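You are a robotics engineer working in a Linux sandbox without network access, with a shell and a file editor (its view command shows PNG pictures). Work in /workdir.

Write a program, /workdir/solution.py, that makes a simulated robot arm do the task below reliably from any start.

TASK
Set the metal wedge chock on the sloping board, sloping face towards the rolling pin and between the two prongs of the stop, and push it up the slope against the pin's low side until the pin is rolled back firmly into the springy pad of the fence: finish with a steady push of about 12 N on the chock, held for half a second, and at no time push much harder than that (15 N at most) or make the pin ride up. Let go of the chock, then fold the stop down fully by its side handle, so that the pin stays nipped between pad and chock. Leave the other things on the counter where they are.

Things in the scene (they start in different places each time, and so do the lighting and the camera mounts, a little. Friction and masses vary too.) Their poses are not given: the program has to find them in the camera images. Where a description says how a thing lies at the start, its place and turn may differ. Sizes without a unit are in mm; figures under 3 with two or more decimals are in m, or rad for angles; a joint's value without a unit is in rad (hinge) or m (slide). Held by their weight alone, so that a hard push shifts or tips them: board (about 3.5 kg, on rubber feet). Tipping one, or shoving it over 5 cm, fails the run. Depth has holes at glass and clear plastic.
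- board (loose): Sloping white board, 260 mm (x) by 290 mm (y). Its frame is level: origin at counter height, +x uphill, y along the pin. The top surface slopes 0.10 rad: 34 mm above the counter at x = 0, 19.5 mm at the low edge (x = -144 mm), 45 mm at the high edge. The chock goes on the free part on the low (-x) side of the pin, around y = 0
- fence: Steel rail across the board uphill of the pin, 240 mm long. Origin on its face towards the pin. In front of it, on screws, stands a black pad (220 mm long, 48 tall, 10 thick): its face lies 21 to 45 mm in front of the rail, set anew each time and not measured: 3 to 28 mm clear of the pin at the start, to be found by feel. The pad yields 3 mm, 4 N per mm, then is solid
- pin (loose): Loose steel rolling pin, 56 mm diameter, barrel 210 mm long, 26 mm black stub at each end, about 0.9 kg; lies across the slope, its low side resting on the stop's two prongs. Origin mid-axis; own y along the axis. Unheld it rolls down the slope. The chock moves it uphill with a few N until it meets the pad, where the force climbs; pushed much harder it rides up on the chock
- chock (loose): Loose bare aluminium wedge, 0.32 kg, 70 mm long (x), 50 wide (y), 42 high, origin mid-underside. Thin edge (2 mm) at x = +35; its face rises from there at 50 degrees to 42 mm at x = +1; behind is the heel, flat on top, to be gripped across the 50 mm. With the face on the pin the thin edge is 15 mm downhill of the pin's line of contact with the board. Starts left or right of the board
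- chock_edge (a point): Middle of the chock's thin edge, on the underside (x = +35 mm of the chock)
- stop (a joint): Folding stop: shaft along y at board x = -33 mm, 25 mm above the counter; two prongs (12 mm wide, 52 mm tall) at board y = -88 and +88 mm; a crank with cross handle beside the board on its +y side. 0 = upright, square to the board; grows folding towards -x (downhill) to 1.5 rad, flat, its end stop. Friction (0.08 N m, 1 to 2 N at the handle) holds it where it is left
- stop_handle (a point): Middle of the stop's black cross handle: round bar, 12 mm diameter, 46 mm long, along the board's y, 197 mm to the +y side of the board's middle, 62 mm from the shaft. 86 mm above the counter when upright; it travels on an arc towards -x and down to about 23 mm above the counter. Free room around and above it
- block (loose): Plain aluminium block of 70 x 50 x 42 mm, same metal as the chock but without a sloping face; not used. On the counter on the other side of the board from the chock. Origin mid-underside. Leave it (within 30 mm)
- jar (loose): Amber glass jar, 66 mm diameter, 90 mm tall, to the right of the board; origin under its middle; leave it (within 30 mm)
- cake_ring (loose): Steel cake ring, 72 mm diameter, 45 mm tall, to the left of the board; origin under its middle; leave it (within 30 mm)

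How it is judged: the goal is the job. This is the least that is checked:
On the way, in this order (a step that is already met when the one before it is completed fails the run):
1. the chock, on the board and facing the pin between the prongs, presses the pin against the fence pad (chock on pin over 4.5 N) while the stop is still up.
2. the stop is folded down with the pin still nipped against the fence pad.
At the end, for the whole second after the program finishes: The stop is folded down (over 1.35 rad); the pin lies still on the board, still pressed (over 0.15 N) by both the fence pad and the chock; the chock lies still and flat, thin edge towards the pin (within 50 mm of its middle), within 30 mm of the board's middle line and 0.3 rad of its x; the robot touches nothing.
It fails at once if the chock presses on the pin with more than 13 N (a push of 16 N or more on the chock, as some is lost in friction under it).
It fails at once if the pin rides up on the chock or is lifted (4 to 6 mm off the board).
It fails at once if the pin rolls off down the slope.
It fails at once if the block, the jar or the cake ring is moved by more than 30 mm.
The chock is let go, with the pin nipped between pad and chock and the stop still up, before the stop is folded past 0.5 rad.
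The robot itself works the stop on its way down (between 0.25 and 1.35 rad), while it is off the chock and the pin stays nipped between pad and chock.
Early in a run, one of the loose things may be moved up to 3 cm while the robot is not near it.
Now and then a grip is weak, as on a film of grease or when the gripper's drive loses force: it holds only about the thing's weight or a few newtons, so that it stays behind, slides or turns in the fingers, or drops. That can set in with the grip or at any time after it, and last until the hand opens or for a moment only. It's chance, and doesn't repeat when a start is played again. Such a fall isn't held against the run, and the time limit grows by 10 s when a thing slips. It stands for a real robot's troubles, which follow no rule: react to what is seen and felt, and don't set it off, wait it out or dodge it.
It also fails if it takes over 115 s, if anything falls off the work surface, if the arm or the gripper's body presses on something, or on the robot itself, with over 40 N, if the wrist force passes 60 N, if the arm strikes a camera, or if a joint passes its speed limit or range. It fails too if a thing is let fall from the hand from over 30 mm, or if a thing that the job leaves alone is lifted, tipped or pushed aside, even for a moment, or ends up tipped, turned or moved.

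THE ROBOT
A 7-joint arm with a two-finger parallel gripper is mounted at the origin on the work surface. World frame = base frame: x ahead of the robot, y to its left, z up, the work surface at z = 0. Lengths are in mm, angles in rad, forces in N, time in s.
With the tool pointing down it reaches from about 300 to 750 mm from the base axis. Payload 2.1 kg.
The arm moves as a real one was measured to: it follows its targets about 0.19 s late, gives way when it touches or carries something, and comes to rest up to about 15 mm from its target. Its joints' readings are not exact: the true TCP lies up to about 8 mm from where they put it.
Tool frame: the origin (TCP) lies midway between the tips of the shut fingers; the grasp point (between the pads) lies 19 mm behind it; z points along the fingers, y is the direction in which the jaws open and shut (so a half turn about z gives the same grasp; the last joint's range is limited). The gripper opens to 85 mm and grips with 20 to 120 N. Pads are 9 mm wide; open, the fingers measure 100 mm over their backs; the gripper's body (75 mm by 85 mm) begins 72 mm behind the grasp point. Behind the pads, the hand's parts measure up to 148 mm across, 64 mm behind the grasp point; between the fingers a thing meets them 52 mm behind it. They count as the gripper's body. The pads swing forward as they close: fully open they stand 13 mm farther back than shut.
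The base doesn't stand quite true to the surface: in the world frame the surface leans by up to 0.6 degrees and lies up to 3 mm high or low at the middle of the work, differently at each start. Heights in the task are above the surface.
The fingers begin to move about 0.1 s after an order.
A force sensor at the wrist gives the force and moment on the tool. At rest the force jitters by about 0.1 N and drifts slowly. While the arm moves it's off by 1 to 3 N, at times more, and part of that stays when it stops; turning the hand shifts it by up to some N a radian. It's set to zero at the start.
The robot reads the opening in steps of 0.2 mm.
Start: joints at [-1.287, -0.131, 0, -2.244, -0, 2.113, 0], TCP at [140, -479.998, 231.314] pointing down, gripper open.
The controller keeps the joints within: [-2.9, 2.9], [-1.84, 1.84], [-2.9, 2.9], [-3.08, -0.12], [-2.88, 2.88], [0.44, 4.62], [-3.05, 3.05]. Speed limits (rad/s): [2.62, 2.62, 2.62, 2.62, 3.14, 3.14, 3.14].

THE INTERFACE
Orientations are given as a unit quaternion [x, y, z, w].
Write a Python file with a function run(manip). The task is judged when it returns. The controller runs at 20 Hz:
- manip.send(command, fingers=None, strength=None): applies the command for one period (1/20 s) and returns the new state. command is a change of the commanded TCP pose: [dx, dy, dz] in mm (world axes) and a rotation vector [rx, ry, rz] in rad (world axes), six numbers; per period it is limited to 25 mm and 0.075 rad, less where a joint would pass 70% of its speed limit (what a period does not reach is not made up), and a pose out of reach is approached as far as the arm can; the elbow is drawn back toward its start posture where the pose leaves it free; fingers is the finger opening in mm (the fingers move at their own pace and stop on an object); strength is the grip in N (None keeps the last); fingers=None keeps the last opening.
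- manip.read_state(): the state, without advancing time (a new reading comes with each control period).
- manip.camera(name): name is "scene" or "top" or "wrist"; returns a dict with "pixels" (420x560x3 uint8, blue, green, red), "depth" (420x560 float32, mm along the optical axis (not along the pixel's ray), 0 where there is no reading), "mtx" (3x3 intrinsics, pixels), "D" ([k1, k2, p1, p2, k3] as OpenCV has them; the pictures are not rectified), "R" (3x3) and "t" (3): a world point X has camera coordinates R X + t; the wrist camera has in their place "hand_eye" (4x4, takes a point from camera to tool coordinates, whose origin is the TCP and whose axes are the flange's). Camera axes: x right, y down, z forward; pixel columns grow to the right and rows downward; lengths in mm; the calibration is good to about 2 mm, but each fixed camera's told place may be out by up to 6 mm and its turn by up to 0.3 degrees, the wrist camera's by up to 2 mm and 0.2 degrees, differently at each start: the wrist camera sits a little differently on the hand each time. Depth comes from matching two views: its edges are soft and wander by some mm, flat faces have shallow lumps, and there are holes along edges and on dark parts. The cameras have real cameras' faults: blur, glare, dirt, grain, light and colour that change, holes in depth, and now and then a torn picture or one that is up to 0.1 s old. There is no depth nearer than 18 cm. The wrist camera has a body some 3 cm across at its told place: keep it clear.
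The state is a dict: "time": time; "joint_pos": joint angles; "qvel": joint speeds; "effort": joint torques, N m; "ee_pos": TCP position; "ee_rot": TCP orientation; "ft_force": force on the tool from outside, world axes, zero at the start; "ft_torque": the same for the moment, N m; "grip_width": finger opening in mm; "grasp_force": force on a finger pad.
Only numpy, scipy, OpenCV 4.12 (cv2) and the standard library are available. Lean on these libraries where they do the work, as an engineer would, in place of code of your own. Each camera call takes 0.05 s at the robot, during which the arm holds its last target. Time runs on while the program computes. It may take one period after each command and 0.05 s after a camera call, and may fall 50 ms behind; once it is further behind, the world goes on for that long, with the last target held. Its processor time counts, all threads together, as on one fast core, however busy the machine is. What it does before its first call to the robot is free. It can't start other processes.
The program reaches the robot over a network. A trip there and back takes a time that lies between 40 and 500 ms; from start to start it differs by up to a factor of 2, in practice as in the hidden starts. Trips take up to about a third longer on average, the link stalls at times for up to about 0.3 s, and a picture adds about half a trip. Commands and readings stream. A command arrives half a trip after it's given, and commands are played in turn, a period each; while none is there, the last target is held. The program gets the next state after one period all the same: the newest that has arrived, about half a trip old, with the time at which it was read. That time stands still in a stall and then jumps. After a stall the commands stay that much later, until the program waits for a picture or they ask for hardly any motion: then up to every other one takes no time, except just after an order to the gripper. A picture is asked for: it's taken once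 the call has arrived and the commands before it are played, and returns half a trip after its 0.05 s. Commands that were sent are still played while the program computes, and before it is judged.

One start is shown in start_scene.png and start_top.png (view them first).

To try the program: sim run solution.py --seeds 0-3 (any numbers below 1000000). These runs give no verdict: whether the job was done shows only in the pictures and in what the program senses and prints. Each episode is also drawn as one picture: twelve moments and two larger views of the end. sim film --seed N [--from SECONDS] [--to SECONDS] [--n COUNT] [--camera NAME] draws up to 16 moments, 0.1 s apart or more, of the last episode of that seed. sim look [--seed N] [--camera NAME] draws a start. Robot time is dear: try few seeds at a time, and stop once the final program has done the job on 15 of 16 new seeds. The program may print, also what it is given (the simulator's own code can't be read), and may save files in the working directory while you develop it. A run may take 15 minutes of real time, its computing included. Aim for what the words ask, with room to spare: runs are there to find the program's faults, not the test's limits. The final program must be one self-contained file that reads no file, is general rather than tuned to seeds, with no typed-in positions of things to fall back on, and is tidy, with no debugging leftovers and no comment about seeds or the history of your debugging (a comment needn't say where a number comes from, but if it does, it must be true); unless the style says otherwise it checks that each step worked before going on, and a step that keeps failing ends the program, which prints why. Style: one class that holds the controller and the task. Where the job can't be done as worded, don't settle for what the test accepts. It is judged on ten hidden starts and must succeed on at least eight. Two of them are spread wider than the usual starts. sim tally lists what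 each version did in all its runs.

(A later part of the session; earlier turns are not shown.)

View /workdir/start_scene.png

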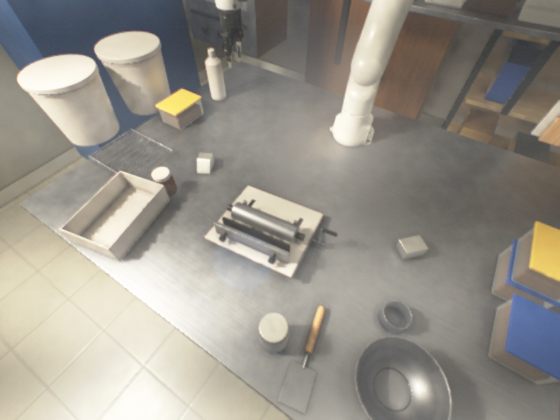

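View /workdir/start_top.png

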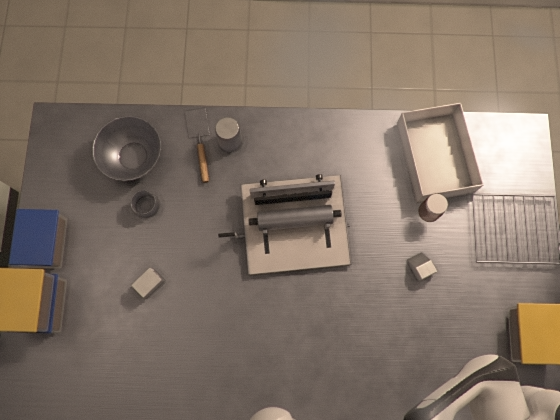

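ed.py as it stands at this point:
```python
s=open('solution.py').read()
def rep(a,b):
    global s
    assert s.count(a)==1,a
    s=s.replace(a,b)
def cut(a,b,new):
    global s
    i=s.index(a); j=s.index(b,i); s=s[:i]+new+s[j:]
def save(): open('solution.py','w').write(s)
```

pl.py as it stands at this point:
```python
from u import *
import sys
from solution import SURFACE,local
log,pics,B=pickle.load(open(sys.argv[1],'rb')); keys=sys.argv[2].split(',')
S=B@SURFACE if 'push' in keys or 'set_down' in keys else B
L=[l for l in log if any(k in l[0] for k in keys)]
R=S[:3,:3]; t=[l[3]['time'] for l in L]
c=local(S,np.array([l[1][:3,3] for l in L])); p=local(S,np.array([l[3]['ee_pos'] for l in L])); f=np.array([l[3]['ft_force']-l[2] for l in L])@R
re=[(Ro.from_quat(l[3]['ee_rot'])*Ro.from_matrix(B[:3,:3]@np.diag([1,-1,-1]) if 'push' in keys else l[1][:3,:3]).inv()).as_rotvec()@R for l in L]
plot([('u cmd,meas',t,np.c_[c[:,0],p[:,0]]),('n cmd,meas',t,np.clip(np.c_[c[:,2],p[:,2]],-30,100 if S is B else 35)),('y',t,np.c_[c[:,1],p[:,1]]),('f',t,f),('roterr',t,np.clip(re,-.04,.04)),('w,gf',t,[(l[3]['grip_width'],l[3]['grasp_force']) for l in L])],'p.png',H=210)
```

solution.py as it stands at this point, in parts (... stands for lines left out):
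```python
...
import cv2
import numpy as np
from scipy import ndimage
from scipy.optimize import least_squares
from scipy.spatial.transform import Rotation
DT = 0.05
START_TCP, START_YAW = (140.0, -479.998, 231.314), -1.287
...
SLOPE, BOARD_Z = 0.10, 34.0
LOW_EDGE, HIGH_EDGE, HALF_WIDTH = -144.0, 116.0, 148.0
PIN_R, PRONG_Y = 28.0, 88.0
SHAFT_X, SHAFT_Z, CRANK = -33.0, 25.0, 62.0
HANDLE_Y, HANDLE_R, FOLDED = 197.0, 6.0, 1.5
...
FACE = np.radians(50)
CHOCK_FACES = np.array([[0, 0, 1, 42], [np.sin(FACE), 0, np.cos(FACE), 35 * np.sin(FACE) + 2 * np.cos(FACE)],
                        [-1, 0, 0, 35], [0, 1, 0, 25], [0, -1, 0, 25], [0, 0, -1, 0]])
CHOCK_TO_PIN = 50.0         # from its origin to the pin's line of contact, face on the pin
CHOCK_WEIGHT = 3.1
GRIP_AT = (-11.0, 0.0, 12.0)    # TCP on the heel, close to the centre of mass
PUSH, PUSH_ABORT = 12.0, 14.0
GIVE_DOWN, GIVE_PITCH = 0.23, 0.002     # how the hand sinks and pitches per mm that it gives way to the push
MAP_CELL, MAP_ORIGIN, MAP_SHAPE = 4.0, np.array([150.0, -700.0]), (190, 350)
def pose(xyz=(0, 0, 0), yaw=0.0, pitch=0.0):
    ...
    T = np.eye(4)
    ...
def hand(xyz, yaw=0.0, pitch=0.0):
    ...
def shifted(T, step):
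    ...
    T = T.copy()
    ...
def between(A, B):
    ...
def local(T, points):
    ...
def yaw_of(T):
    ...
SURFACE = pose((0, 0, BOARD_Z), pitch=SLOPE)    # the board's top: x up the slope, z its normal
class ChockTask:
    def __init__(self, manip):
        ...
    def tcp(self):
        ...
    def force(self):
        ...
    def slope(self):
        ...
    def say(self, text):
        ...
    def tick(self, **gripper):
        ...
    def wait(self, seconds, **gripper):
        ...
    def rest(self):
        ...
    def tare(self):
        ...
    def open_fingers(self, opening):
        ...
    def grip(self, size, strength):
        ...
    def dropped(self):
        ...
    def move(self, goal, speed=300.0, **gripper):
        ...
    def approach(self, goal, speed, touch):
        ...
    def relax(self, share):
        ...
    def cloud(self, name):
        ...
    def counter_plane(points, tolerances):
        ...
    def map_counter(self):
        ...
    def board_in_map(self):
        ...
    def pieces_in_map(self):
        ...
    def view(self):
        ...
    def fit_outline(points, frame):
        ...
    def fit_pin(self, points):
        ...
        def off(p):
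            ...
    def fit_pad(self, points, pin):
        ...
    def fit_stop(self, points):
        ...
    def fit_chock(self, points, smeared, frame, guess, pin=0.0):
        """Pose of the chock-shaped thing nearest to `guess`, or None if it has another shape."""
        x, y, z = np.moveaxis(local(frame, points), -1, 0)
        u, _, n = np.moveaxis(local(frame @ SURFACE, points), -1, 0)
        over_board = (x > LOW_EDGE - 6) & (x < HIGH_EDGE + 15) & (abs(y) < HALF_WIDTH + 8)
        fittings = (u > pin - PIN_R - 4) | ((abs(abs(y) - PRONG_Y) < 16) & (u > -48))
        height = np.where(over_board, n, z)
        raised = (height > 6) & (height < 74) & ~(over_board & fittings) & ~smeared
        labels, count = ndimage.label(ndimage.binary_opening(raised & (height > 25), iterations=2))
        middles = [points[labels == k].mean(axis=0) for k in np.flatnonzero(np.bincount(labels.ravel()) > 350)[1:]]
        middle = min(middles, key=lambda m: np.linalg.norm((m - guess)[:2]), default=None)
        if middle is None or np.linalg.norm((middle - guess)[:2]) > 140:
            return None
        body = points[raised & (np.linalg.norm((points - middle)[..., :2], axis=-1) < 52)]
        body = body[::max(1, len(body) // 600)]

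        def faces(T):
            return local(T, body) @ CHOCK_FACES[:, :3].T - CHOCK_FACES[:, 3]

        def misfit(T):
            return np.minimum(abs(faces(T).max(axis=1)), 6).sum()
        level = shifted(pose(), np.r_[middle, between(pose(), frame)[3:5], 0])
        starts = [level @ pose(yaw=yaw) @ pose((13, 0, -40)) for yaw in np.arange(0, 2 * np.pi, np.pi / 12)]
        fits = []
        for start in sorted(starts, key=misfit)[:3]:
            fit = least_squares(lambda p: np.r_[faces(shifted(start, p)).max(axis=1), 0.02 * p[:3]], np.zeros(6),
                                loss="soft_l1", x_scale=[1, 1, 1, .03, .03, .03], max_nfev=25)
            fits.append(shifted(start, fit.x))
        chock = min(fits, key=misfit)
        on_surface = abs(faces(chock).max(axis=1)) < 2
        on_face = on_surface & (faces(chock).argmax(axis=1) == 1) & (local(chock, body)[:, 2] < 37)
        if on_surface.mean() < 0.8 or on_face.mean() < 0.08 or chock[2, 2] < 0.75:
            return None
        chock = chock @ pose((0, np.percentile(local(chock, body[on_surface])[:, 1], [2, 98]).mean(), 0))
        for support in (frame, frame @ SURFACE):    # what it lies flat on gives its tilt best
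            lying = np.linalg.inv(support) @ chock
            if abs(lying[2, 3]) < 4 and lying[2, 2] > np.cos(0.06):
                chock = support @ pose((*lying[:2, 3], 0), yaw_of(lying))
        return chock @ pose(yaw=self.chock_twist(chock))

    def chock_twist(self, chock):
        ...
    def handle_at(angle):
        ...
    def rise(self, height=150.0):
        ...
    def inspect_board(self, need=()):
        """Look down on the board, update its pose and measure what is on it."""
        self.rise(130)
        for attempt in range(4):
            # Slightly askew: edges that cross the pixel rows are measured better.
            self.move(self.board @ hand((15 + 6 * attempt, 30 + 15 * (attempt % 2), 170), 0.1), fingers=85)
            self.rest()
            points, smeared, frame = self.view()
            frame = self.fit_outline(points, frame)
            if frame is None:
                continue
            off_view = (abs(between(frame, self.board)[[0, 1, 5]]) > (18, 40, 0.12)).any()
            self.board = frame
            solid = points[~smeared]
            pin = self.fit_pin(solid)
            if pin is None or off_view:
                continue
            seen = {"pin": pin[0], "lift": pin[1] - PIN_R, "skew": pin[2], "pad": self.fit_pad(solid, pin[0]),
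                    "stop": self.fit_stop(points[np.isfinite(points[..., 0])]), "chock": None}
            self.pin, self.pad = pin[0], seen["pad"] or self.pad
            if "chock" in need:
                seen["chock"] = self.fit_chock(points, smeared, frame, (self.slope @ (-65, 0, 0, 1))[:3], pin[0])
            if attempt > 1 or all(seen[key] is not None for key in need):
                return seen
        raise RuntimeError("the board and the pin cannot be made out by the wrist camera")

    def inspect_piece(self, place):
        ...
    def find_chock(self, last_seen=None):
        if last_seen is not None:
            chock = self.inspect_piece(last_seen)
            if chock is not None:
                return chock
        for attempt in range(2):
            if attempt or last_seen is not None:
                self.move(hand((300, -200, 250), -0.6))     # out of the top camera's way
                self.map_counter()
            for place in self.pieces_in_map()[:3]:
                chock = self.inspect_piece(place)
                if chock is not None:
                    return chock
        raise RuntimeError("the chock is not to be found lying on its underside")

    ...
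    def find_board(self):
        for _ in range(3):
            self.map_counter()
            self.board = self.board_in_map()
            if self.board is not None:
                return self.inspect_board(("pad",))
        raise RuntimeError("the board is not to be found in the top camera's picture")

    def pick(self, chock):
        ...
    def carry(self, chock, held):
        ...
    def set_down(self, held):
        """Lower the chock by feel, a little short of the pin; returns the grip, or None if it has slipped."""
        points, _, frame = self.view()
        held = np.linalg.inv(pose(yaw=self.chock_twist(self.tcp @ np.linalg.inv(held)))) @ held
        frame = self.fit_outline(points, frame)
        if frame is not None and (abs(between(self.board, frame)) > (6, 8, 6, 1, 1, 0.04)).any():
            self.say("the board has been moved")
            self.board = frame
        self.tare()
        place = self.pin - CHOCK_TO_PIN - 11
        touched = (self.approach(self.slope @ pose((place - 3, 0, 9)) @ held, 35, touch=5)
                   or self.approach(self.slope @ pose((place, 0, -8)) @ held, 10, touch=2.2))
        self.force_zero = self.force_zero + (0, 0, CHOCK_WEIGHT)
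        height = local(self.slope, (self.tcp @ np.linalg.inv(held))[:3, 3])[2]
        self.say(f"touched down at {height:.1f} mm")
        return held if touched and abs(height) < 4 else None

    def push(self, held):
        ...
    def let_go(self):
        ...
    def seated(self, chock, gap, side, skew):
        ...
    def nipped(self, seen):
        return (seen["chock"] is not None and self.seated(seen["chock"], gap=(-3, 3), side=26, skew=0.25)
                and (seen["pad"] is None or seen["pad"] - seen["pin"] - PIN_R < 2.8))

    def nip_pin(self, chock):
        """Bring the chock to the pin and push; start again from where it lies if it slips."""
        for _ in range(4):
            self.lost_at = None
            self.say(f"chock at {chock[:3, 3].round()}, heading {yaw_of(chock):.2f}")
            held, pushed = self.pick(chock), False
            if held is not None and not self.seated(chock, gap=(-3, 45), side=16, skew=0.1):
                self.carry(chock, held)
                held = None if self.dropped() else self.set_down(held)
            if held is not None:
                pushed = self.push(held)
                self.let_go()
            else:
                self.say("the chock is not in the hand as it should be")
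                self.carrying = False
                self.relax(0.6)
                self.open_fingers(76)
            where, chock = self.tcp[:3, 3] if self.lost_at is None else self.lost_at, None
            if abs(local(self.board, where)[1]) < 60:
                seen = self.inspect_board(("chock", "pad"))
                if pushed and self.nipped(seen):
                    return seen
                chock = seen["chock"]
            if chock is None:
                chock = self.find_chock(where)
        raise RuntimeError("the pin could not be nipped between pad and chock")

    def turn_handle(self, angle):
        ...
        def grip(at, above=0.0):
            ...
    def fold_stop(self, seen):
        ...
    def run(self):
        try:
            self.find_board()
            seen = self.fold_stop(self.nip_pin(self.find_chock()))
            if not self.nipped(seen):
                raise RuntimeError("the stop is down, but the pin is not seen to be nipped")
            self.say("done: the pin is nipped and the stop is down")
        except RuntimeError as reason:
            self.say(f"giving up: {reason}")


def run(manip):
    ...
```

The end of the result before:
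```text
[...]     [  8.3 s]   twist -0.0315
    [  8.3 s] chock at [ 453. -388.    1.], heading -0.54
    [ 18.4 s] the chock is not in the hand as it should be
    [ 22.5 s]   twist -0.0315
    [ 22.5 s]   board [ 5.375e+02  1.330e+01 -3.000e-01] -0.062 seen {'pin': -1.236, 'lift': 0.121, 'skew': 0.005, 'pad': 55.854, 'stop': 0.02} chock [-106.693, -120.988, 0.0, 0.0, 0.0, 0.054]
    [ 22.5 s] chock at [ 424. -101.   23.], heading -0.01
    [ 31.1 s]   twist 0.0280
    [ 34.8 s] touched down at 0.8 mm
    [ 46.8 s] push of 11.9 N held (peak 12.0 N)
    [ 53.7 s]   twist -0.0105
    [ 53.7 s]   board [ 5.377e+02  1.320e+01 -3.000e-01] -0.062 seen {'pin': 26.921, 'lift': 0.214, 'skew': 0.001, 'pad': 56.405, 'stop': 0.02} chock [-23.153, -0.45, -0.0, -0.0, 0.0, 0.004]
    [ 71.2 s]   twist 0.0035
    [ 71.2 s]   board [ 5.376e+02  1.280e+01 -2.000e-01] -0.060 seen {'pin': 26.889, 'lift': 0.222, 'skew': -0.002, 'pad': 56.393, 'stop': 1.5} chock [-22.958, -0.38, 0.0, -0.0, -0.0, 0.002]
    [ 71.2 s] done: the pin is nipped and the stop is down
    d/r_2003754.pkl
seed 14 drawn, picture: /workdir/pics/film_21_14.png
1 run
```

```bash
cd /workdir; python3 - <<'E'
from ed import *
rep("self.move(hand((300, -200, 250), -0.6))     # out of the top camera's way","self.move(hand(START_TCP, START_YAW))   # out of the top camera's way")
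rep("side=16, skew=0.1","side=20, skew=0.2")
rep(', "skew": pin[2], "pad": self.fit_pad(solid, pin[0]),',', "pad": self.fit_pad(solid, pin[0]),')
rep('''        return (seen["chock"] is not None and self.seated(seen["chock"], gap=(-3, 3), side=26, skew=0.25)
''','''        """Whether the pin is seen lying on the board with the chock against it and the pad behind it."""
        return (seen["chock"] is not None and self.seated(seen["chock"], gap=(-3, 3), side=26, skew=0.25)
                and seen["lift"] < 3
''')
rep('''        self.say(f"touched down at {height:.1f} mm")
''','')
rep('''            self.find_board()
''','''            self.find_board()
            free_pad = self.pad
''')
rep('''            self.say("done: the pin is nipped and the stop is down")''','''            self.say(f"done: stop at {seen['stop']:.2f} rad, pad pressed in by about {self.pad - free_pad:.1f} mm")''')
rep('''                return self.inspect_board(("pad",))''','''                self.inspect_board(("pad",))
                return''')
rep('''        labels, count = ndimage.label(ndimage.binary_opening(raised''','''        labels, _ = ndimage.label(ndimage.binary_opening(raised''')
save()
E
cat solution.py
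```

```text
"""Chock a rolling pin against the fence pad of a sloping board, then fold the stop.

The top camera finds the board and the aluminium pieces roughly; the wrist camera then
measures them against their known shapes. The chock is carried low to the board, set down
by feel and pushed up the slope under force control. It is let go gradually, so that the
pad's spring cannot kick it back. Each step is checked with the wrist camera and repeated
if it did not work. Lengths are in mm, angles in rad, forces in N.
"""
import cv2
import numpy as np
from scipy import ndimage
from scipy.optimize import least_squares
from scipy.spatial.transform import Rotation

DT = 0.05
START_TCP, START_YAW = (140.0, -479.998, 231.314), -1.287

# Board frame: level, x uphill, origin on the counter.
SLOPE, BOARD_Z = 0.10, 34.0
LOW_EDGE, HIGH_EDGE, HALF_WIDTH = -144.0, 116.0, 148.0
PIN_R, PRONG_Y = 28.0, 88.0
SHAFT_X, SHAFT_Z, CRANK = -33.0, 25.0, 62.0
HANDLE_Y, HANDLE_R, FOLDED = 197.0, 6.0, 1.5

# Chock frame: origin mid-underside, thin edge at +x. A face is (outward normal, offset).
FACE = np.radians(50)
CHOCK_FACES = np.array([[0, 0, 1, 42], [np.sin(FACE), 0, np.cos(FACE), 35 * np.sin(FACE) + 2 * np.cos(FACE)],
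                        [-1, 0, 0, 35], [0, 1, 0, 25], [0, -1, 0, 25], [0, 0, -1, 0]])
CHOCK_TO_PIN = 50.0         # from its origin to the pin's line of contact, face on the pin
CHOCK_WEIGHT = 3.1
GRIP_AT = (-11.0, 0.0, 12.0)    # TCP on the heel, close to the centre of mass

PUSH, PUSH_ABORT = 12.0, 14.0
GIVE_DOWN, GIVE_PITCH = 0.23, 0.002     # how the hand sinks and pitches per mm that it gives way to the push
MAP_CELL, MAP_ORIGIN, MAP_SHAPE = 4.0, np.array([150.0, -700.0]), (190, 350)


def pose(xyz=(0, 0, 0), yaw=0.0, pitch=0.0):
    """4x4 transform; a positive pitch raises the x axis."""
    T = np.eye(4)
    T[:3, :3] = Rotation.from_euler("ZY", [yaw, -pitch]).as_matrix()
    T[:3, 3] = xyz
    return T


def hand(xyz, yaw=0.0, pitch=0.0):
    """Pose of the tool pointing down, with its x axis at the given yaw."""
    return pose(xyz, yaw, pitch) @ np.diag([1.0, -1.0, -1.0, 1.0])


def shifted(T, step):
    """T moved by a translation (3) or a translation and rotation vector (6), world axes."""
    T = T.copy()
    T[:3, 3] += step[:3]
    if len(step) == 6:
        T[:3, :3] = Rotation.from_rotvec(step[3:]).as_matrix() @ T[:3, :3]
    return T


def between(A, B):
    """The six-number step that takes pose A to pose B."""
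    return np.r_[B[:3, 3] - A[:3, 3], Rotation.from_matrix(B[:3, :3] @ A[:3, :3].T).as_rotvec()]


def local(T, points):
    return (points - T[:3, 3]) @ T[:3, :3]


def yaw_of(T):
    return np.arctan2(T[1, 0], T[0, 0])


SURFACE = pose((0, 0, BOARD_Z), pitch=SLOPE)    # the board's top: x up the slope, z its normal


class ChockTask:
    def __init__(self, manip):
        self.manip = manip
        self.state = manip.read_state()
        self.goal = hand(START_TCP, START_YAW)  # where the TCP should be
        self.target = self.goal.copy()          # what the controller was told
        self.trim = np.zeros(6)                 # their difference: makes up for sag and stiction
        self.force_zero = np.zeros(3)
        self.carrying, self.lost_at = False, None
        self.picture = None                     # the last one, with its camera's pose
        self.heights = None                     # coarse height map of the counter
        self.board = None
        self.pin, self.pad = 0.0, PIN_R + 28    # places up the slope; at their limits until seen

    # ------------------------------------------------------------------ controller

    @property
    def tcp(self):
        T = pose(self.state["ee_pos"])
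        T[:3, :3] = Rotation.from_quat(self.state["ee_rot"]).as_matrix()
        return T

    @property
    def force(self):
        return self.state["ft_force"] - self.force_zero

    @property
    def slope(self):
        return self.board @ SURFACE

    def say(self, text):
        print(f"[{self.state['time']:5.1f} s] {text}")

    def tick(self, **gripper):
        wanted = shifted(self.goal, self.trim)
        self.state = self.manip.send(between(self.target, wanted), **gripper)
        self.target = wanted

    def wait(self, seconds, **gripper):
        for _ in range(round(seconds / DT)):
            self.tick(**gripper)

    def rest(self):
        """Wait until the readings show that the arm has stopped."""
        self.wait(0.35)
        recent = []
        for _ in range(40):
            self.tick()
            recent = [s for s in recent if self.state["time"] - s["time"] < 0.35] + [self.state]
            if (self.state["time"] - recent[0]["time"] > 0.14
                    and np.linalg.norm(self.state["ee_pos"] - recent[0]["ee_pos"]) < 1.2):
                return

    def tare(self):
        samples = []
        for _ in range(5):
            self.tick()
            samples.append(self.state["ft_force"])
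        self.force_zero = np.mean(samples, axis=0)

    def open_fingers(self, opening):
        for _ in range(40):
            self.tick(fingers=opening)
            if self.state["grip_width"] > opening - 3:
                return

    def grip(self, size, strength):
        """Close gently on a thing of that size; returns whether it is between the fingers."""
        for opening in np.arange(size + 12, size - 3, -1.5):
            self.tick(fingers=opening, strength=strength)
        self.wait(0.3, fingers=0)
        for _ in range(20):
            if self.state["grasp_force"] > 0.6 * strength:
                break
            self.tick()
        self.wait(0.1)
        return abs(self.state["grip_width"] - size + 1) < 4

    def dropped(self):
        """Whether the chock has left the fingers; notes where that was first felt."""
        if self.carrying and self.lost_at is None and self.state["grip_width"] < 42:
            self.lost_at = self.tcp[:3, 3]
        return self.carrying and self.lost_at is not None

    def move(self, goal, speed=300.0, **gripper):
        """Smooth straight move through free space, cut short if the chock is lost."""
        start, trim = self.goal, self.trim
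        step = between(start, goal)
        seconds = 1.5 * max(np.linalg.norm(step[:3]) / speed, np.linalg.norm(step[3:]) / 1.2) + 0.2
        for u in np.linspace(0, 1, int(seconds / DT) + 1)[1:]:
            if self.dropped():
                return
            u = u * u * (3 - 2 * u)
            self.goal, self.trim = shifted(start, u * step), (1 - u) * trim
            self.tick(**gripper)

    def approach(self, goal, speed, touch):
        """Slow straight move from rest, trimmed onto its line by the measured pose.

        Stops and returns True when the force against the motion passes `touch`.
        """
        start = self.goal
        step = between(start, goal)
        length = np.linalg.norm(step[:3])
        axis = step[:3] / length
        done, overtime = 0.0, 0.0
        while overtime < 2.0 and not self.dropped():
            if -self.force @ axis > touch:
                return True
            advance = min(length - done, DT * min(speed, 10 + 3 * (length - done)))
            done = min(length, done + advance + 1e-9)
            self.trim[:3] += 2.5 * axis * advance / length      # stiction leaves the arm short
            self.goal = shifted(start, step * done / length)
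            error = between(self.tcp, self.goal)
            behind = error[:3] @ axis
            if done == length:
                overtime += DT
                if behind < 3:
                    break
            if overtime < 0.5:
                error[:3] -= behind * axis      # this part is mostly the link's and the arm's delay
            self.trim = self.trim + DT * 1.0 * error
            self.tick()
        return False

    def relax(self, share):
        """Take that share of the pressure out of the arm, which is held up by a contact."""
        self.goal, self.trim = self.target.copy(), np.zeros(6)
        self.move(shifted(self.goal, share * between(self.goal, self.tcp)), 60)

    # ------------------------------------------------------------------ perception

    def cloud(self, name):
        """World points of a depth picture (NaN in holes), and a mask of the smeared depth edges."""
        cam = self.manip.camera(name)
        self.state = self.manip.read_state()
        depth = np.where(cam["depth"] > 0, cam["depth"], np.nan)
        pixels = np.indices(depth.shape, np.float32)[::-1].reshape(2, -1).T
        rays = cv2.undistortPoints(pixels[:, None].copy(), cam["mtx"], cam["D"]).reshape(*depth.shape, 2)
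        points = np.dstack([rays * depth[..., None], depth])
        smeared = ~(np.hypot(*np.gradient(depth)) * cam["mtx"][0, 0] < 2.5 * depth)
        if "hand_eye" not in cam:
            return (points - cam["t"]) @ cam["R"], smeared
        self.picture = cam, self.tcp @ cam["hand_eye"]
        return local(np.linalg.inv(self.picture[1]), points), smeared

    @staticmethod
    def counter_plane(points, tolerances):
        """Coefficients of z = a x + b y + c for the counter."""
        points = points[np.abs(points[:, 2]) < 1.2 * tolerances[0]][::7]
        if len(points) < 200:
            return np.zeros(3)
        rows = np.c_[points[:, :2], np.ones(len(points))]
        plane = np.array([0, 0, np.median(points[:, 2])])
        for tolerance in tolerances:
            near = np.abs(points[:, 2] - rows @ plane) < tolerance
            plane = np.linalg.lstsq(rows[near], points[near, 2], rcond=None)[0]
        return plane

    def map_counter(self):
        """Height map above the counter, from the top camera."""
        points = self.cloud("top")[0].reshape(-1, 3)
        cells = (points[:, :2] - MAP_ORIGIN) / MAP_CELL
        inside = ((cells >= 0) & (cells < MAP_SHAPE)).all(axis=1) & (points[:, 2] > -40)
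        points, index = points[inside], np.ravel_multi_index(cells[inside].astype(int).T, MAP_SHAPE)
        plane = self.counter_plane(points, (25, 10, 6))
        height = points[:, 2] - points[:, :2] @ plane[:2] - plane[2]
        count, total = (np.bincount(index, w, np.prod(MAP_SHAPE)).reshape(MAP_SHAPE) for w in (None, height))
        nearest = ndimage.distance_transform_edt(count == 0, return_distances=False, return_indices=True)
        self.heights = (total / np.maximum(count, 1))[tuple(nearest)].astype(np.float32)

    def board_in_map(self):
        """Rough board pose: the best match of its relief, or None."""
        gx, gy = (np.indices((101, 101)) - 50) * MAP_CELL
        heights, matches = np.clip(self.heights, 0, 100), []
        for yaw in np.arange(-1.2, 1.21, 0.05):
            x, y = np.cos(yaw) * gx + np.sin(yaw) * gy, np.cos(yaw) * gy - np.sin(yaw) * gx
            relief = np.where((x > LOW_EDGE) & (x < HIGH_EDGE) & (abs(y) < HALF_WIDTH), BOARD_Z + SLOPE * x, 0)
            relief[(abs(x) < PIN_R) & (abs(y) < 105)] = 85
            relief[(abs(x - 62) < 22) & (abs(y) < 115)] = 75
            scores = cv2.matchTemplate(heights, relief.astype(np.float32), cv2.TM_CCOEFF_NORMED)
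            _, score, _, (col, row) = cv2.minMaxLoc(scores)
            matches.append((score, row, col, yaw))
        score, row, col, yaw = max(matches)
        return pose((*(MAP_ORIGIN + (np.array([row, col]) + 50.5) * MAP_CELL), 0), yaw) if score > 0.7 else None

    def pieces_in_map(self):
        """Places of chock-sized things, the most chock-like in volume and height first."""
        labels, count = ndimage.label(ndimage.binary_opening(ndimage.gaussian_filter(self.heights, 0.8) > 20))
        pieces = []
        for label in range(1, count + 1):
            blob = labels == label
            place = np.r_[MAP_ORIGIN + (np.argwhere(blob).mean(axis=0) + 0.5) * MAP_CELL, 0]
            top = np.percentile(self.heights[blob], 90)
            if 1400 < blob.sum() * MAP_CELL ** 2 < 6500 and 28 < top < 56 and 280 < np.linalg.norm(place) < 790:
                volume = self.heights[ndimage.binary_dilation(blob, iterations=3)].sum() * MAP_CELL ** 2
                pieces.append((abs(volume / 113e3 - 1) + max(0, abs(top - 42) - 4) / 15, tuple(place)))
        return [np.array(place) for _, place in sorted(pieces)]

    def view(self):
        """Wrist picture: world points, edge mask, and the board's frame levelled on the counter in it."""
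        points, smeared = self.cloud("wrist")
        x, y, _ = np.moveaxis(local(self.board, points), -1, 0)
        off_board = (x < LOW_EDGE - 25) | (x > HIGH_EDGE + 25) | (abs(y) > HALF_WIDTH + 25)
        near = np.linalg.norm(points[..., :2] - self.tcp[:2, 3], axis=-1) < 350
        a, b, c = self.counter_plane(points[off_board & near & ~smeared], (14, 5, 2))
        x0, y0 = self.board[:2, 3]
        frame = shifted(pose(yaw=yaw_of(self.board)), np.array([x0, y0, a * x0 + b * y0 + c, b, -a, 0]))
        return points, smeared, frame

    @staticmethod
    def fit_outline(points, frame):
        """Board frame corrected by the three edges of its free low part, or None."""
        points = points[np.isfinite(points[..., 0])]
        for slack in (45, 15):
            x, y, z = local(frame, points).T
            top = (abs(z - BOARD_Z - SLOPE * x) < 3 + 0.1 * slack) & (x > LOW_EDGE - slack) & (x < -50) \
                & (abs(y) < HALF_WIDTH + slack)
            x, y = x[top], y[top]
            rows = []       # factors of (dx, dy, dyaw), and the offset seen
            for at in range(-110, 111, 20):
                strip = x[abs(y - at) < 10]
                if len(strip) > 100:
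                    rows.append([1, 0, -at, np.percentile(strip, 0.5) - LOW_EDGE])
            for at in range(-125, -54, 10):
                strip = y[abs(x - at) < 5]
                if len(strip) > 200:
                    rows.append([0, 1, at, np.percentile(strip, 0.2) + HALF_WIDTH])
                    rows.append([0, 1, at, np.percentile(strip, 99.8) - HALF_WIDTH])
            if len(rows) < 12:
                return None
            rows = np.array(rows)
            fit = least_squares(lambda p: rows[:, :3] @ p - rows[:, 3], np.zeros(3), loss="soft_l1", x_scale="jac")
            frame = frame @ pose((fit.x[0], fit.x[1], 0), fit.x[2])
        return frame if np.percentile(abs(fit.fun), 70) < 3.5 else None

    def fit_pin(self, points):
        """Place of the pin's axis up the slope, its height above the board and its skew, or None."""
        u, y, n = local(self.slope, points).T
        barrel = (u > -30) & (u < 50) & (abs(y) < 75) & (n > 38) & (n < 66)
        u, y, n = u[barrel][::3], y[barrel][::3], n[barrel][::3]
        if len(u) < 300:
            return None

        def off(p):
            return np.hypot(u - p[0] + p[2] * y, n - p[1]) - PIN_R
        start = max(([at, PIN_R, 0] for at in range(-6, 38, 2)), key=lambda p: (abs(off(p)) < 1.5).sum())
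        fit = least_squares(off, start, loss="cauchy", f_scale=0.7, x_scale="jac")
        return fit.x if (abs(fit.fun) < 1.5).mean() > 0.5 else None

    def fit_pad(self, points, pin):
        """Place of the pad's face up the slope, from the front of its top, or None."""
< truncated lines 328-375 >
...face.mean() < 0.08 or chock[2, 2] < 0.75:
            return None
        chock = chock @ pose((0, np.percentile(local(chock, body[on_surface])[:, 1], [2, 98]).mean(), 0))
        for support in (frame, frame @ SURFACE):    # what it lies flat on gives its tilt best
            lying = np.linalg.inv(support) @ chock
            if abs(lying[2, 3]) < 4 and lying[2, 2] > np.cos(0.06):
                chock = support @ pose((*lying[:2, 3], 0), yaw_of(lying))
        return chock @ pose(yaw=self.chock_twist(chock))

    def chock_twist(self, chock):
        """Turn of the chock from the given pose, by the edges of its top in the last colour picture."""
        cam, eye = self.picture
        grey = cv2.GaussianBlur(cv2.cvtColor(cam["pixels"], cv2.COLOR_BGR2GRAY).astype(np.float32), (0, 0), 0.8)
        x, y = np.meshgrid(np.arange(-42, 8, 0.5), np.arange(-21, 21.1, 1.0), indexing="ij")
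        top = np.stack([x, y, np.full_like(x, 42)], axis=-1).reshape(-1, 3)
        turns, sharpness = np.arange(-0.07, 0.071, 0.0035), []
        for turn in turns:
            seen = local(np.linalg.inv(chock @ pose(yaw=turn)) @ eye, top)
            pixels = cv2.projectPoints(seen, np.zeros(3), np.zeros(3), cam["mtx"], cam["D"])[0].reshape(*x.shape, 2)
            patch = ndimage.map_coordinates(grey, (pixels[..., 1], pixels[..., 0]), order=1)
            sharpness.append(np.sum(np.diff(patch.mean(axis=1)) ** 2))
        best = np.argmax(ndimage.gaussian_filter1d(sharpness, 2))
        return turns[best] if 0 < best < len(turns) - 1 else 0.0

    @staticmethod
    def handle_at(angle):
        return np.array([SHAFT_X - CRANK * np.sin(angle + SLOPE), HANDLE_Y, SHAFT_Z + CRANK * np.cos(angle + SLOPE)])

    # ------------------------------------------------------------------ looking

    def rise(self, height=150.0):
        if self.goal[2, 3] < height - 20:
            self.move(shifted(self.goal, np.array([0, 0, height - self.goal[2, 3]])), 220)

    def inspect_board(self, need=()):
        """Look down on the board, update its pose and measure what is on it."""
        self.rise(130)
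        for attempt in range(4):
            # Slightly askew: edges that cross the pixel rows are measured better.
            self.move(self.board @ hand((15 + 6 * attempt, 30 + 15 * (attempt % 2), 170), 0.1), fingers=85)
            self.rest()
            points, smeared, frame = self.view()
            frame = self.fit_outline(points, frame)
            if frame is None:
                continue
            off_view = (abs(between(frame, self.board)[[0, 1, 5]]) > (18, 40, 0.12)).any()
            self.board = frame
            solid = points[~smeared]
            pin = self.fit_pin(solid)
            if pin is None or off_view:
                continue
            seen = {"pin": pin[0], "lift": pin[1] - PIN_R, "pad": self.fit_pad(solid, pin[0]),
                    "stop": self.fit_stop(points[np.isfinite(points[..., 0])]), "chock": None}
            self.pin, self.pad = pin[0], seen["pad"] or self.pad
            if "chock" in need:
                seen["chock"] = self.fit_chock(points, smeared, frame, (self.slope @ (-65, 0, 0, 1))[:3], pin[0])
            if attempt > 1 or all(seen[key] is not None for key in need):
                return seen
        raise RuntimeError("the board and the pin cannot be made out by the wrist camera")

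    def inspect_piece(self, place):
        """Look down on a place; the chock's pose if it is there."""
        self.rise()
        for back in (45, 65):
            self.move(pose((*place[:2], 150), yaw_of(self.board)) @ hand((back, 0, 0)), fingers=85)
            self.rest()
            chock = self.fit_chock(*self.view(), place)
            if chock is not None:
                return chock
        return None

    def find_chock(self, last_seen=None):
        if last_seen is not None:
            chock = self.inspect_piece(last_seen)
            if chock is not None:
                return chock
        for attempt in range(2):
            if attempt or last_seen is not None:
                self.move(hand(START_TCP, START_YAW))   # out of the top camera's way
                self.map_counter()
            for place in self.pieces_in_map()[:3]:
                chock = self.inspect_piece(place)
                if chock is not None:
                    return chock
        raise RuntimeError("the chock is not to be found lying on its underside")

    # ------------------------------------------------------------------ task

    def find_board(self):
        for _ in range(3):
            self.map_counter()
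            self.board = self.board_in_map()
            if self.board is not None:
                self.inspect_board(("pad",))
                return
        raise RuntimeError("the board is not to be found in the top camera's picture")

    def pick(self, chock):
        """Grip the heel; returns the TCP's pose in the chock's frame, or None."""
        grip = chock @ hand(GRIP_AT, pitch=-SLOPE)      # the hand will be upright on the board
        wrist_turn = np.angle(np.exp(1j * (yaw_of(grip) - np.arctan2(grip[1, 3], grip[0, 3]))))
        if abs(wrist_turn) > 2.8:
            raise RuntimeError("the chock lies so that the hand cannot grip its heel")
        self.move(shifted(grip, 50 * chock[:3, 2]), 200, fingers=76)
        self.rest()
        self.tare()
        self.approach(grip, 45, touch=6)
        if local(chock, self.tcp[:3, 3])[2] < 30 and self.grip(50, 60):
            held = np.linalg.inv(chock) @ self.tcp
            held[1, 3] = 0      # the jaws centre it
            self.carrying = True
            return held
        self.say("the grip missed")
        return None

    def carry(self, chock, held):
        """Carry the chock low, downhill of the handle and the prongs, to above the board's free part."""
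        x, y, z = local(self.board, chock[:3, 3])
        corner = self.board @ pose((-118, max(y, 300) if y > 180 and x > -100 else y, 0), pitch=SLOPE)
        height = max(z + 25, 60)
        if abs(y) > 250:
            heights = ndimage.median_filter(self.heights, 3)
            cells = MAP_ORIGIN + (np.argwhere(heights > 40) + 0.5) * MAP_CELL
            path = np.linspace(chock[:2, 3], corner[:2, 3], 12)
            in_way = (np.linalg.norm(cells[:, None] - path, axis=2).min(axis=1) < 48) \
                & (np.linalg.norm(cells - chock[:2, 3], axis=1) > 75)
            height = max(height, min(heights[heights > 40][in_way].max(initial=0), 100) + 20)
        self.move(shifted(chock, np.array([0, 0, height - z])) @ held, 120)
        self.move(shifted(corner, height * self.board[:3, 2]) @ held, 220)
        self.move(self.slope @ pose((-105, 0, 35)) @ held, 250)
        self.rest()

    def set_down(self, held):
        """Lower the chock by feel, a little short of the pin; returns the grip, or None if it has slipped."""
        points, _, frame = self.view()
        held = np.linalg.inv(pose(yaw=self.chock_twist(self.tcp @ np.linalg.inv(held)))) @ held
        frame = self.fit_outline(points, frame)
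        if frame is not None and (abs(between(self.board, frame)) > (6, 8, 6, 1, 1, 0.04)).any():
            self.say("the board has been moved")
            self.board = frame
        self.tare()
        place = self.pin - CHOCK_TO_PIN - 11
        touched = (self.approach(self.slope @ pose((place - 3, 0, 9)) @ held, 35, touch=5)
                   or self.approach(self.slope @ pose((place, 0, -8)) @ held, 10, touch=2.2))
        self.force_zero = self.force_zero + (0, 0, CHOCK_WEIGHT)
        height = local(self.slope, (self.tcp @ np.linalg.inv(held))[:3, 3])[2]
        return held if touched and abs(height) < 4 else None

    def push(self, held):
        """Push the gripped chock up the slope until the force holds at PUSH; returns whether it did."""
        axes, square = self.slope[:3, :3], self.slope @ held
        farthest = self.pad - PIN_R - CHOCK_TO_PIN + held[0, 3] + 11    # past this the fingers are slipping
        line = local(self.slope, self.tcp[:3, 3])[1]
        give = between(self.tcp, self.target)[:3] @ axes[:, 0]
        force, steady_since, peak = self.force @ axes, None, 0.0
        for _ in range(round(20 / DT)):
            force += 0.5 * (self.force @ axes - force)
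            push, now = -force[0], self.state["time"]
            u, y, _ = local(self.slope, self.tcp[:3, 3])
            peak = max(peak, push)
            steady = abs(push - PUSH - 0.15) < 0.6 and -2.5 < force[2] < 2
            steady_since = (steady_since or now) if steady else None
            if steady and now - steady_since > 0.8:
                self.say(f"push of {push:.1f} N held (peak {peak:.1f} N)")
                return True
            if push > PUSH_ABORT or u > farthest or self.dropped():
                break
            # The chock is to rest on the board by its own weight. Should the hand bear it up,
            # less of the push is lost under it: then push less.
            wanted = PUSH + 0.3 + 0.7 * min(0, force[2] + 1.5)
            step = DT * np.array([np.clip(1.6 * (wanted - push), -5, 8), 0.8 * force[1] + 0.3 * (line - y),
                                  np.clip(0.6 * (force[2] + 0.3), -3, 4)])
            more_give = between(self.tcp, self.target)[:3] @ axes[:, 0] - give
            give += more_give
            self.goal = shifted(self.goal, axes @ (step + (0, 0, GIVE_DOWN * more_give)))
            self.trim[3:] -= GIVE_PITCH * more_give * axes[:, 1]
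            if push < 7:    # under load the joints stick, and the trim would only wind up
                self.trim[3:] += DT * 0.8 * between(self.tcp, square)[3:]
            self.tick()
        self.say(f"the push did not hold (peak {peak:.1f} N)")
        return False

    def let_go(self):
        """Unload the arm and let the grip fade out, then open the fingers."""
        width, start = self.state["grip_width"] - 0.3, self.target.copy()
        unload = 0.8 * between(start, self.tcp) - np.r_[3 * self.slope[:3, 2], 0, 0, 0]
        self.trim, self.carrying = np.zeros(6), False
        for seconds in np.arange(DT, 5, DT):
            self.goal = shifted(start, min(1, seconds / 1.2) * unload)
            width += DT * np.clip(0.03 * self.state["grasp_force"], 0.35, 2.5)
            self.tick(fingers=width)
            if seconds > 1.6 and self.state["grasp_force"] < 0.3:
                break
        self.open_fingers(76)

    def seated(self, chock, gap, side, skew):
        """Whether the chock lies flat on the board, facing the pin, with a gap in the given range."""
        lying = np.linalg.inv(self.slope) @ chock
        u, y, n = lying[:3, 3]
        return (gap[0] < self.pin - CHOCK_TO_PIN - u < gap[1] and abs(y) < side and abs(n) < 4
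                and abs(yaw_of(lying)) < skew and lying[2, 2] > 0.995)

    def nipped(self, seen):
        """Whether the pin is seen lying on the board with the chock against it and the pad behind it."""
        return (seen["chock"] is not None and self.seated(seen["chock"], gap=(-3, 3), side=26, skew=0.25)
                and seen["lift"] < 3
                and (seen["pad"] is None or seen["pad"] - seen["pin"] - PIN_R < 2.8))

    def nip_pin(self, chock):
        """Bring the chock to the pin and push; start again from where it lies if it slips."""
        for _ in range(4):
            self.lost_at = None
            self.say(f"chock at {chock[:3, 3].round()}, heading {yaw_of(chock):.2f}")
            held, pushed = self.pick(chock), False
            if held is not None and not self.seated(chock, gap=(-3, 45), side=20, skew=0.2):
                self.carry(chock, held)
                held = None if self.dropped() else self.set_down(held)
            if held is not None:
                pushed = self.push(held)
                self.let_go()
            else:
                self.say("the chock is not in the hand as it should be")
                self.carrying = False
                self.relax(0.6)
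                self.open_fingers(76)
            where, chock = self.tcp[:3, 3] if self.lost_at is None else self.lost_at, None
            if abs(local(self.board, where)[1]) < 60:
                seen = self.inspect_board(("chock", "pad"))
                if pushed and self.nipped(seen):
                    return seen
                chock = seen["chock"]
            if chock is None:
                chock = self.find_chock(where)
        raise RuntimeError("the pin could not be nipped between pad and chock")

    def turn_handle(self, angle):
        """Grip the handle across its bar and lead it down its arc to the end stop."""
        def grip(at, above=0.0):
            return self.board @ hand(self.handle_at(at) + (0, 4, above - 8), np.pi / 2)
        self.move(grip(angle, 135 - self.handle_at(angle)[2]), fingers=40)
        if angle > 0.5:
            self.move(grip(angle, 45), 200)
        self.rest()
        self.tare()
        if self.approach(grip(angle), 45, touch=6) or not self.grip(2 * HANDLE_R, 20):
            self.say("the grip on the handle missed")
        else:
            for _ in range(round(10 / DT)):
                outward = self.board[:3, :3] @ (self.handle_at(angle) - (SHAFT_X, HANDLE_Y, SHAFT_Z)) / CRANK
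                across = self.board[:3, 1]
                tip_height = local(self.board, self.tcp[:3, 3])[2]
                at_end = tip_height < 19 and self.force[2] > 8
                if at_end or angle > FOLDED + 0.45 or tip_height < 4 or np.linalg.norm(self.force) > 22:
                    break
                angle += DT * (0.5 if angle < 1.4 else 0.15)
                self.goal = shifted(grip(min(angle, FOLDED)), -CRANK * max(0, angle - FOLDED) * self.board[:3, 2])
                self.trim[:3] += DT * 0.6 * (outward * (self.force @ outward) + across * (self.force @ across))
                self.tick()
            self.relax(0.8)
        self.open_fingers(36)

    def fold_stop(self, seen):
        angle = seen["stop"] or 0.0
        for _ in range(3):
            self.turn_handle(angle)
            seen = self.inspect_board(("chock", "stop"))
            angle = FOLDED if seen["stop"] is None else seen["stop"]
            if seen["stop"] is not None and angle > FOLDED - 0.08:
                return seen
            self.say("the stop is not seen to be down yet")
        raise RuntimeError("the stop could not be folded down")

    def run(self):
        try:
            self.find_board()
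            free_pad = self.pad
            seen = self.fold_stop(self.nip_pin(self.find_chock()))
            if not self.nipped(seen):
                raise RuntimeError("the stop is down, but the pin is not seen to be nipped")
            self.say(f"done: stop at {seen['stop']:.2f} rad, pad pressed in by about {self.pad - free_pad:.1f} mm")
        except RuntimeError as reason:
            self.say(f"giving up: {reason}")


def run(manip):
    ChockTask(manip).run()
```

```bash
cd /workdir; python3 - <<'E'
from ed import *
rep("self.pin, self.pad = 0.0, PIN_R + 28    # places up the slope; at their limits until seen","self.pin = self.pad = None              # their places up the slope, as last seen")
rep("PIN_R, PRONG_Y = 28.0, 88.0\n","PIN_R, PRONG_Y, WIDEST_GAP = 28.0, 88.0, 28.0\n")
rep("""        farthest = self.pad - PIN_R - CHOCK_TO_PIN + held[0, 3] + 11    # past this the fingers are slipping
""","""        pin_at_pad = self.pin + WIDEST_GAP if self.pad is None else self.pad - PIN_R
        farthest = pin_at_pad - CHOCK_TO_PIN + held[0, 3] + 11      # past this the fingers are slipping
""")
rep("""            self.say(f"done: stop at {seen['stop']:.2f} rad, pad pressed in by about {self.pad - free_pad:.1f} mm")""",
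"""            self.say(f"done: the pin is nipped and the stop is at {seen['stop']:.2f} rad")
            if free_pad and seen["pad"]:
                self.say(f"the pad is pressed in by about {seen['pad'] - free_pad:.1f} mm")""")
rep("""            where, chock = self.tcp[:3, 3] if self.lost_at is None else self.lost_at, None
""","""            where = self.tcp[:3, 3] if self.lost_at is None else self.lost_at
            chock = None
""")
rep("""        def grip(at, above=0.0):""","""        def on_bar(at, above=0.0):""")
import ed
ed.s=ed.s.replace("(grip(angle","(on_bar(angle").replace("(grip(min","(on_bar(min")
rep("""CHOCK_TO_PIN = 50.0         # from""","""CHOCK_TO_PIN = 50.0             # from""")
rep("""MAP_CELL, MAP_ORIGIN, MAP_SHAPE =""","""
# Height map of the counter within the arm's reach.
MAP_CELL, MAP_ORIGIN, MAP_SHAPE =""")
save()
h=open('hooks.py').read().replace("    #EXTRA","""    fired=0
    def push(s,held):
        if not s.fired:
            s.fired=1; w=s.state['grip_width']
            while s.state['grasp_force']>3.5: w+=.05*np.clip(.03*s.state['grasp_force'],.1,2); s.tick(fingers=w)
        return super().push(held)
""")
open('dev2.py','w').write(open('solution.py').read()+h)
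E
sim run dev2.py --seeds 3 > o.txt; cat o.txt; python3 pl.py $(grep -o 'd/r_.*pkl' o.txt) push,let_go
```

View /workdir/p.png

```text
seed 3: ran (83.38 s, 0.8 s of it while the program computed)
  peaks (forces smoothed over 0.04 s; joint_speed as a share of its limit): {'wrist_N': 13.0, 'joint_speed': 0.26}
  printed:
    [  4.7 s]   board [493.2 -32.9  -2. ] 0.059 seen {'pin': -1.832, 'lift': 0.138, 'pad': 53.393, 'stop': 0.01} chock None
    [  8.6 s]   twist 0.0105
    [  8.6 s] chock at [497. 377.  -1.], heading -0.07
    [ 19.3 s]   twist -0.0035
    [ 33.6 s] the push did not hold (peak 9.5 N)
    [ 42.1 s]   twist -0.0105
    [ 42.1 s]   board [492.8 -32.7  -2.1] 0.054 seen {'pin': 1.784, 'lift': -0.004, 'pad': 53.722, 'stop': 0.02} chock [-48.063, -3.857, 0.0, 0.0, -0.0, 0.004]
    [ 42.1 s] chock at [445. -39.  26.], heading 0.06
    [ 57.6 s] push of 11.8 N held (peak 11.9 N)
    [ 64.2 s]   twist -0.0035
    [ 64.2 s]   board [492.8 -32.4  -2.1] 0.058 seen {'pin': 25.429, 'lift': 0.076, 'pad': 54.442, 'stop': -0.0} chock [-24.246, -6.181, -0.0, 0.0, 0.0, 0.005]
    [ 81.8 s]   twist 0.0105
    [ 81.8 s]   board [492.7 -32.8  -2.1] 0.054 seen {'pin': 25.498, 'lift': 0.046, 'pad': 54.686, 'stop': 1.51} chock [-24.392, -6.078, -0.0, -0.0, 0.0, 0.009]
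    [ 81.8 s] done: the pin is nipped and the stop is at 1.51 rad
    [ 81.8 s] the pad is pressed in by about 1.3 mm
    d/r_2027624.pkl
seed 3 drawn, picture: /workdir/pics/film_22_3.png
1 run
```

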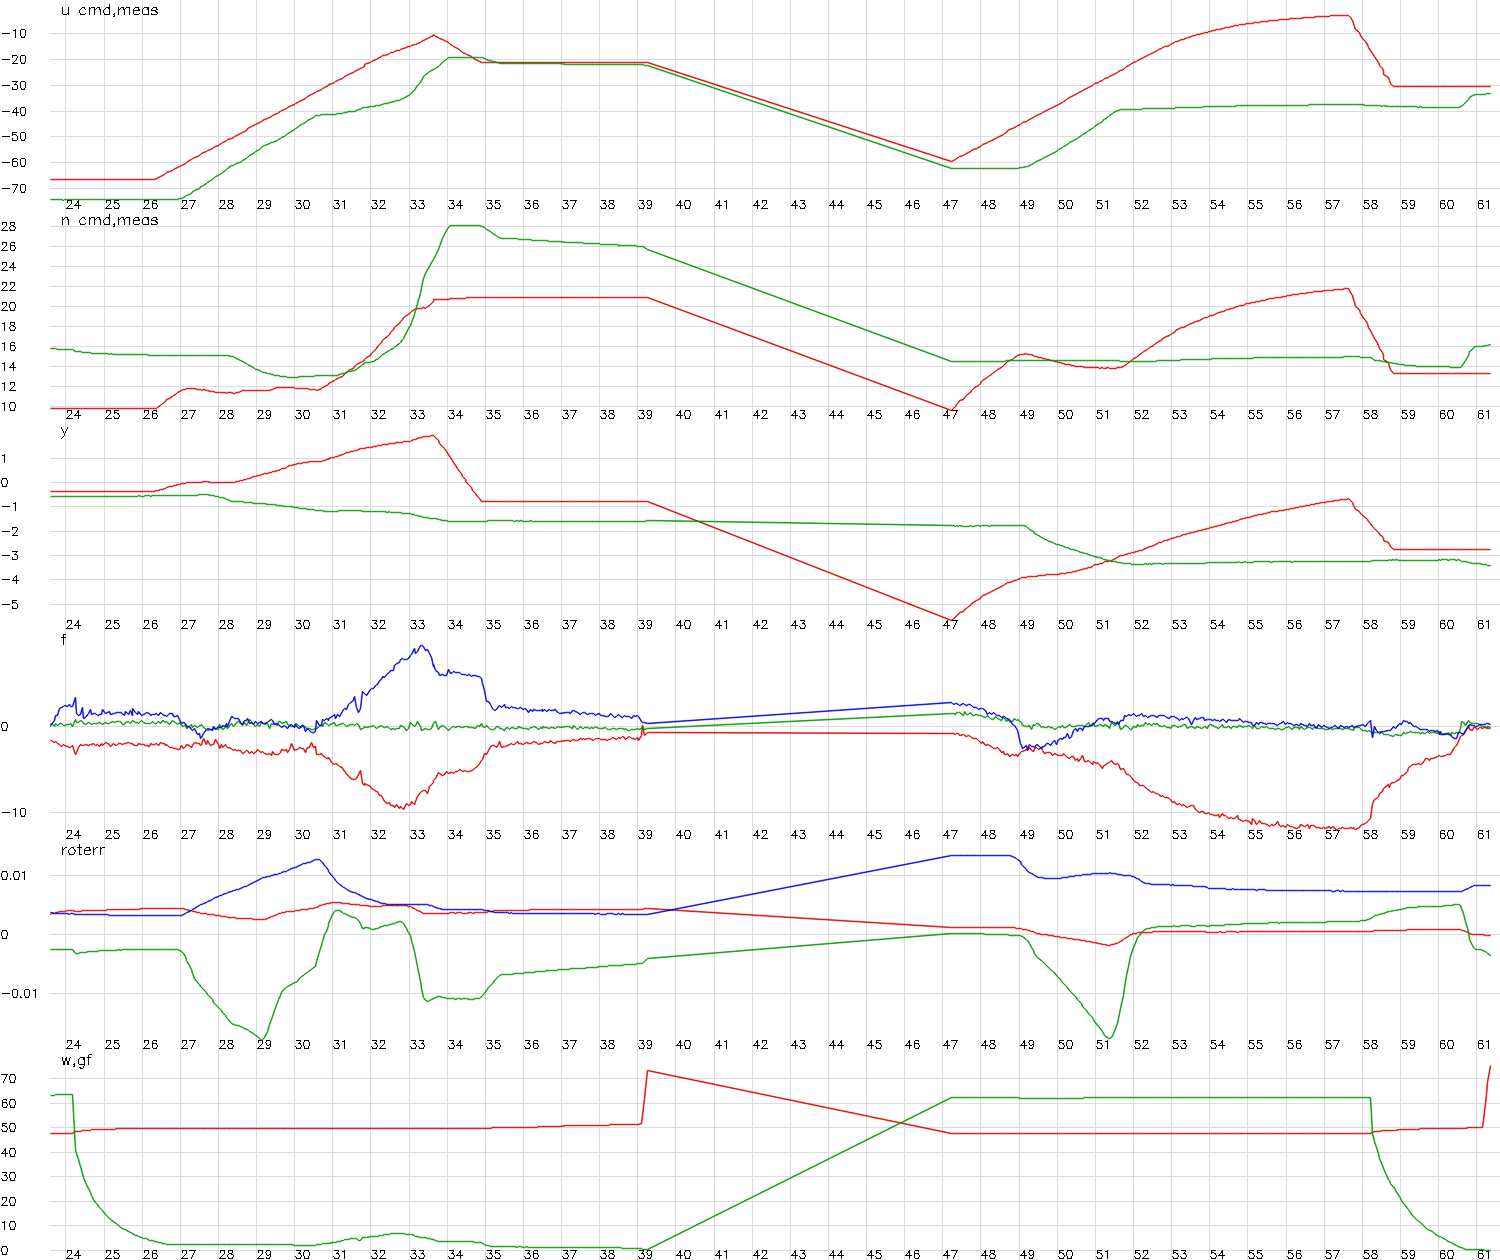

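```bash
cd /workdir; python3 - <<'E'
from ed import *
rep("        line = local(self.slope, self.tcp[:3, 3])[1]\n","        _, line, level = local(self.slope, self.tcp[:3, 3])\n")
rep("            u, y, _ = local(self.slope, self.tcp[:3, 3])\n            peak","            u, y, n = local(self.slope, self.tcp[:3, 3])\n            peak")
rep("            if push > PUSH_ABORT or u > farthest or self.dropped():\n","            slipping = u > farthest or abs(n - level) > 3.5 or self.dropped()\n            if slipping or push > PUSH_ABORT:\n")
rep("+ 11      # past this the fingers are slipping","+ 11      # only slipping fingers get past this")
save()
E
sim run solution.py --seeds 100-107
```

```text
seed 100: ran (57.47 s, 0.75 s of it while the program computed)
  peaks (forces smoothed over 0.04 s; joint_speed as a share of its limit): {'wrist_N': 11.91, 'joint_speed': 0.26}
  printed:
    [  8.5 s] chock at [480. 408.   1.], heading -0.20
    [ 30.9 s] push of 11.7 N held (peak 11.7 N)
    [ 55.9 s] done: the pin is nipped and the stop is at 1.51 rad
    [ 55.9 s] the pad is pressed in by about 1.2 mm
seed 101: ran (61.38 s, 0.79 s of it while the program computed)
  peaks (forces smoothed over 0.04 s; joint_speed as a share of its limit): {'wrist_N': 11.92, 'joint_speed': 0.27}
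  printed:
    [  9.9 s] chock at [ 414. -375.    1.], heading 0.01
    [ 34.5 s] push of 11.8 N held (peak 11.8 N)
    [ 59.8 s] done: the pin is nipped and the stop is at 1.51 rad
    [ 59.8 s] the pad is pressed in by about 1.0 mm
seed 102: ran (65.58 s, 1.02 s of it while the program computed)
  peaks (forces smoothed over 0.04 s; joint_speed as a share of its limit): {'wrist_N': 11.95, 'joint_speed': 0.27}
  printed:
    [ 15.5 s] chock at [449. 389.  -2.], heading 0.35
    [ 39.5 s] push of 11.7 N held (peak 11.8 N)
    [ 64.0 s] done: the pin is nipped and the stop is at 1.51 rad
    [ 64.0 s] the pad is pressed in by about 1.0 mm
seed 103: ran (61.66 s, 0.8 s of it while the program computed)
  peaks (forces smoothed over 0.04 s; joint_speed as a share of its limit): {'wrist_N': 12.6, 'joint_speed': 0.27}
  printed:
    [ 10.1 s] chock at [ 421. -388.   -3.], heading 0.23
    [ 34.8 s] push of 11.8 N held (peak 11.9 N)
    [ 60.0 s] done: the pin is nipped and the stop is at 1.50 rad
    [ 60.0 s] the pad is pressed in by about 0.3 mm
seed 104: ran (59.96 s, 0.79 s of it while the program computed)
  peaks (forces smoothed over 0.04 s; joint_speed as a share of its limit): {'wrist_N': 11.71, 'joint_speed': 0.27}
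  printed:
    [  9.1 s] chock at [433. 376.   3.], heading -0.10
    [ 32.9 s] push of 11.8 N held (peak 11.8 N)
    [ 58.4 s] done: the pin is nipped and the stop is at 1.51 rad
    [ 58.4 s] the pad is pressed in by about 0.7 mm
seed 105: ran (59.79 s, 0.72 s of it while the program computed)
  peaks (forces smoothed over 0.04 s; joint_speed as a share of its limit): {'wrist_N': 11.81, 'joint_speed': 0.27}
  printed:
    [  9.2 s] chock at [460. 393.   4.], heading -0.36
    [ 33.8 s] push of 11.8 N held (peak 11.9 N)
    [ 58.3 s] done: the pin is nipped and the stop is at 1.51 rad
    [ 58.3 s] the pad is pressed in by about 1.0 mm
seed 106: ran (71.02 s, 0.72 s of it while the program computed)
  peaks (forces smoothed over 0.04 s; joint_speed as a share of its limit): {'wrist_N': 11.97, 'joint_speed': 0.28}
  printed:
    [ 10.1 s] chock at [466. 359.   2.], heading 0.58
    [ 17.6 s] the chock is not in the hand as it should be
    [ 21.8 s] chock at [466. 358.   1.], heading 0.56
    [ 44.1 s] push of 11.9 N held (peak 11.9 N)
    [ 69.4 s] done: the pin is nipped and the stop is at 1.50 rad
    [ 69.4 s] the pad is pressed in by about 0.5 mm
seed 107: ran (59.18 s, 0.66 s of it while the program computed)
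  peaks (forces smoothed over 0.04 s; joint_speed as a share of its limit): {'wrist_N': 11.64, 'joint_speed': 0.27}
  printed:
    [  9.8 s] chock at [426. 360.  -3.], heading -0.55
    [ 34.0 s] push of 11.8 N held (peak 11.8 N)
    [ 57.7 s] done: the pin is nipped and the stop is at 1.50 rad
    [ 57.7 s] the pad is pressed in by about 1.1 mm
seed 100 drawn, picture: /workdir/pics/film_30_100.png
seed 101 drawn, picture: /workdir/pics/film_30_101.png
seed 102 drawn, picture: /workdir/pics/film_30_102.png
seed 103 drawn, picture: /workdir/pics/film_30_103.png
seed 104 drawn, picture: /workdir/pics/film_30_104.png
seed 105 drawn, picture: /workdir/pics/film_30_105.png
seed 106 drawn, picture: /workdir/pics/film_30_106.png
seed 107 drawn, picture: /workdir/pics/film_30_107.png
8 run
```

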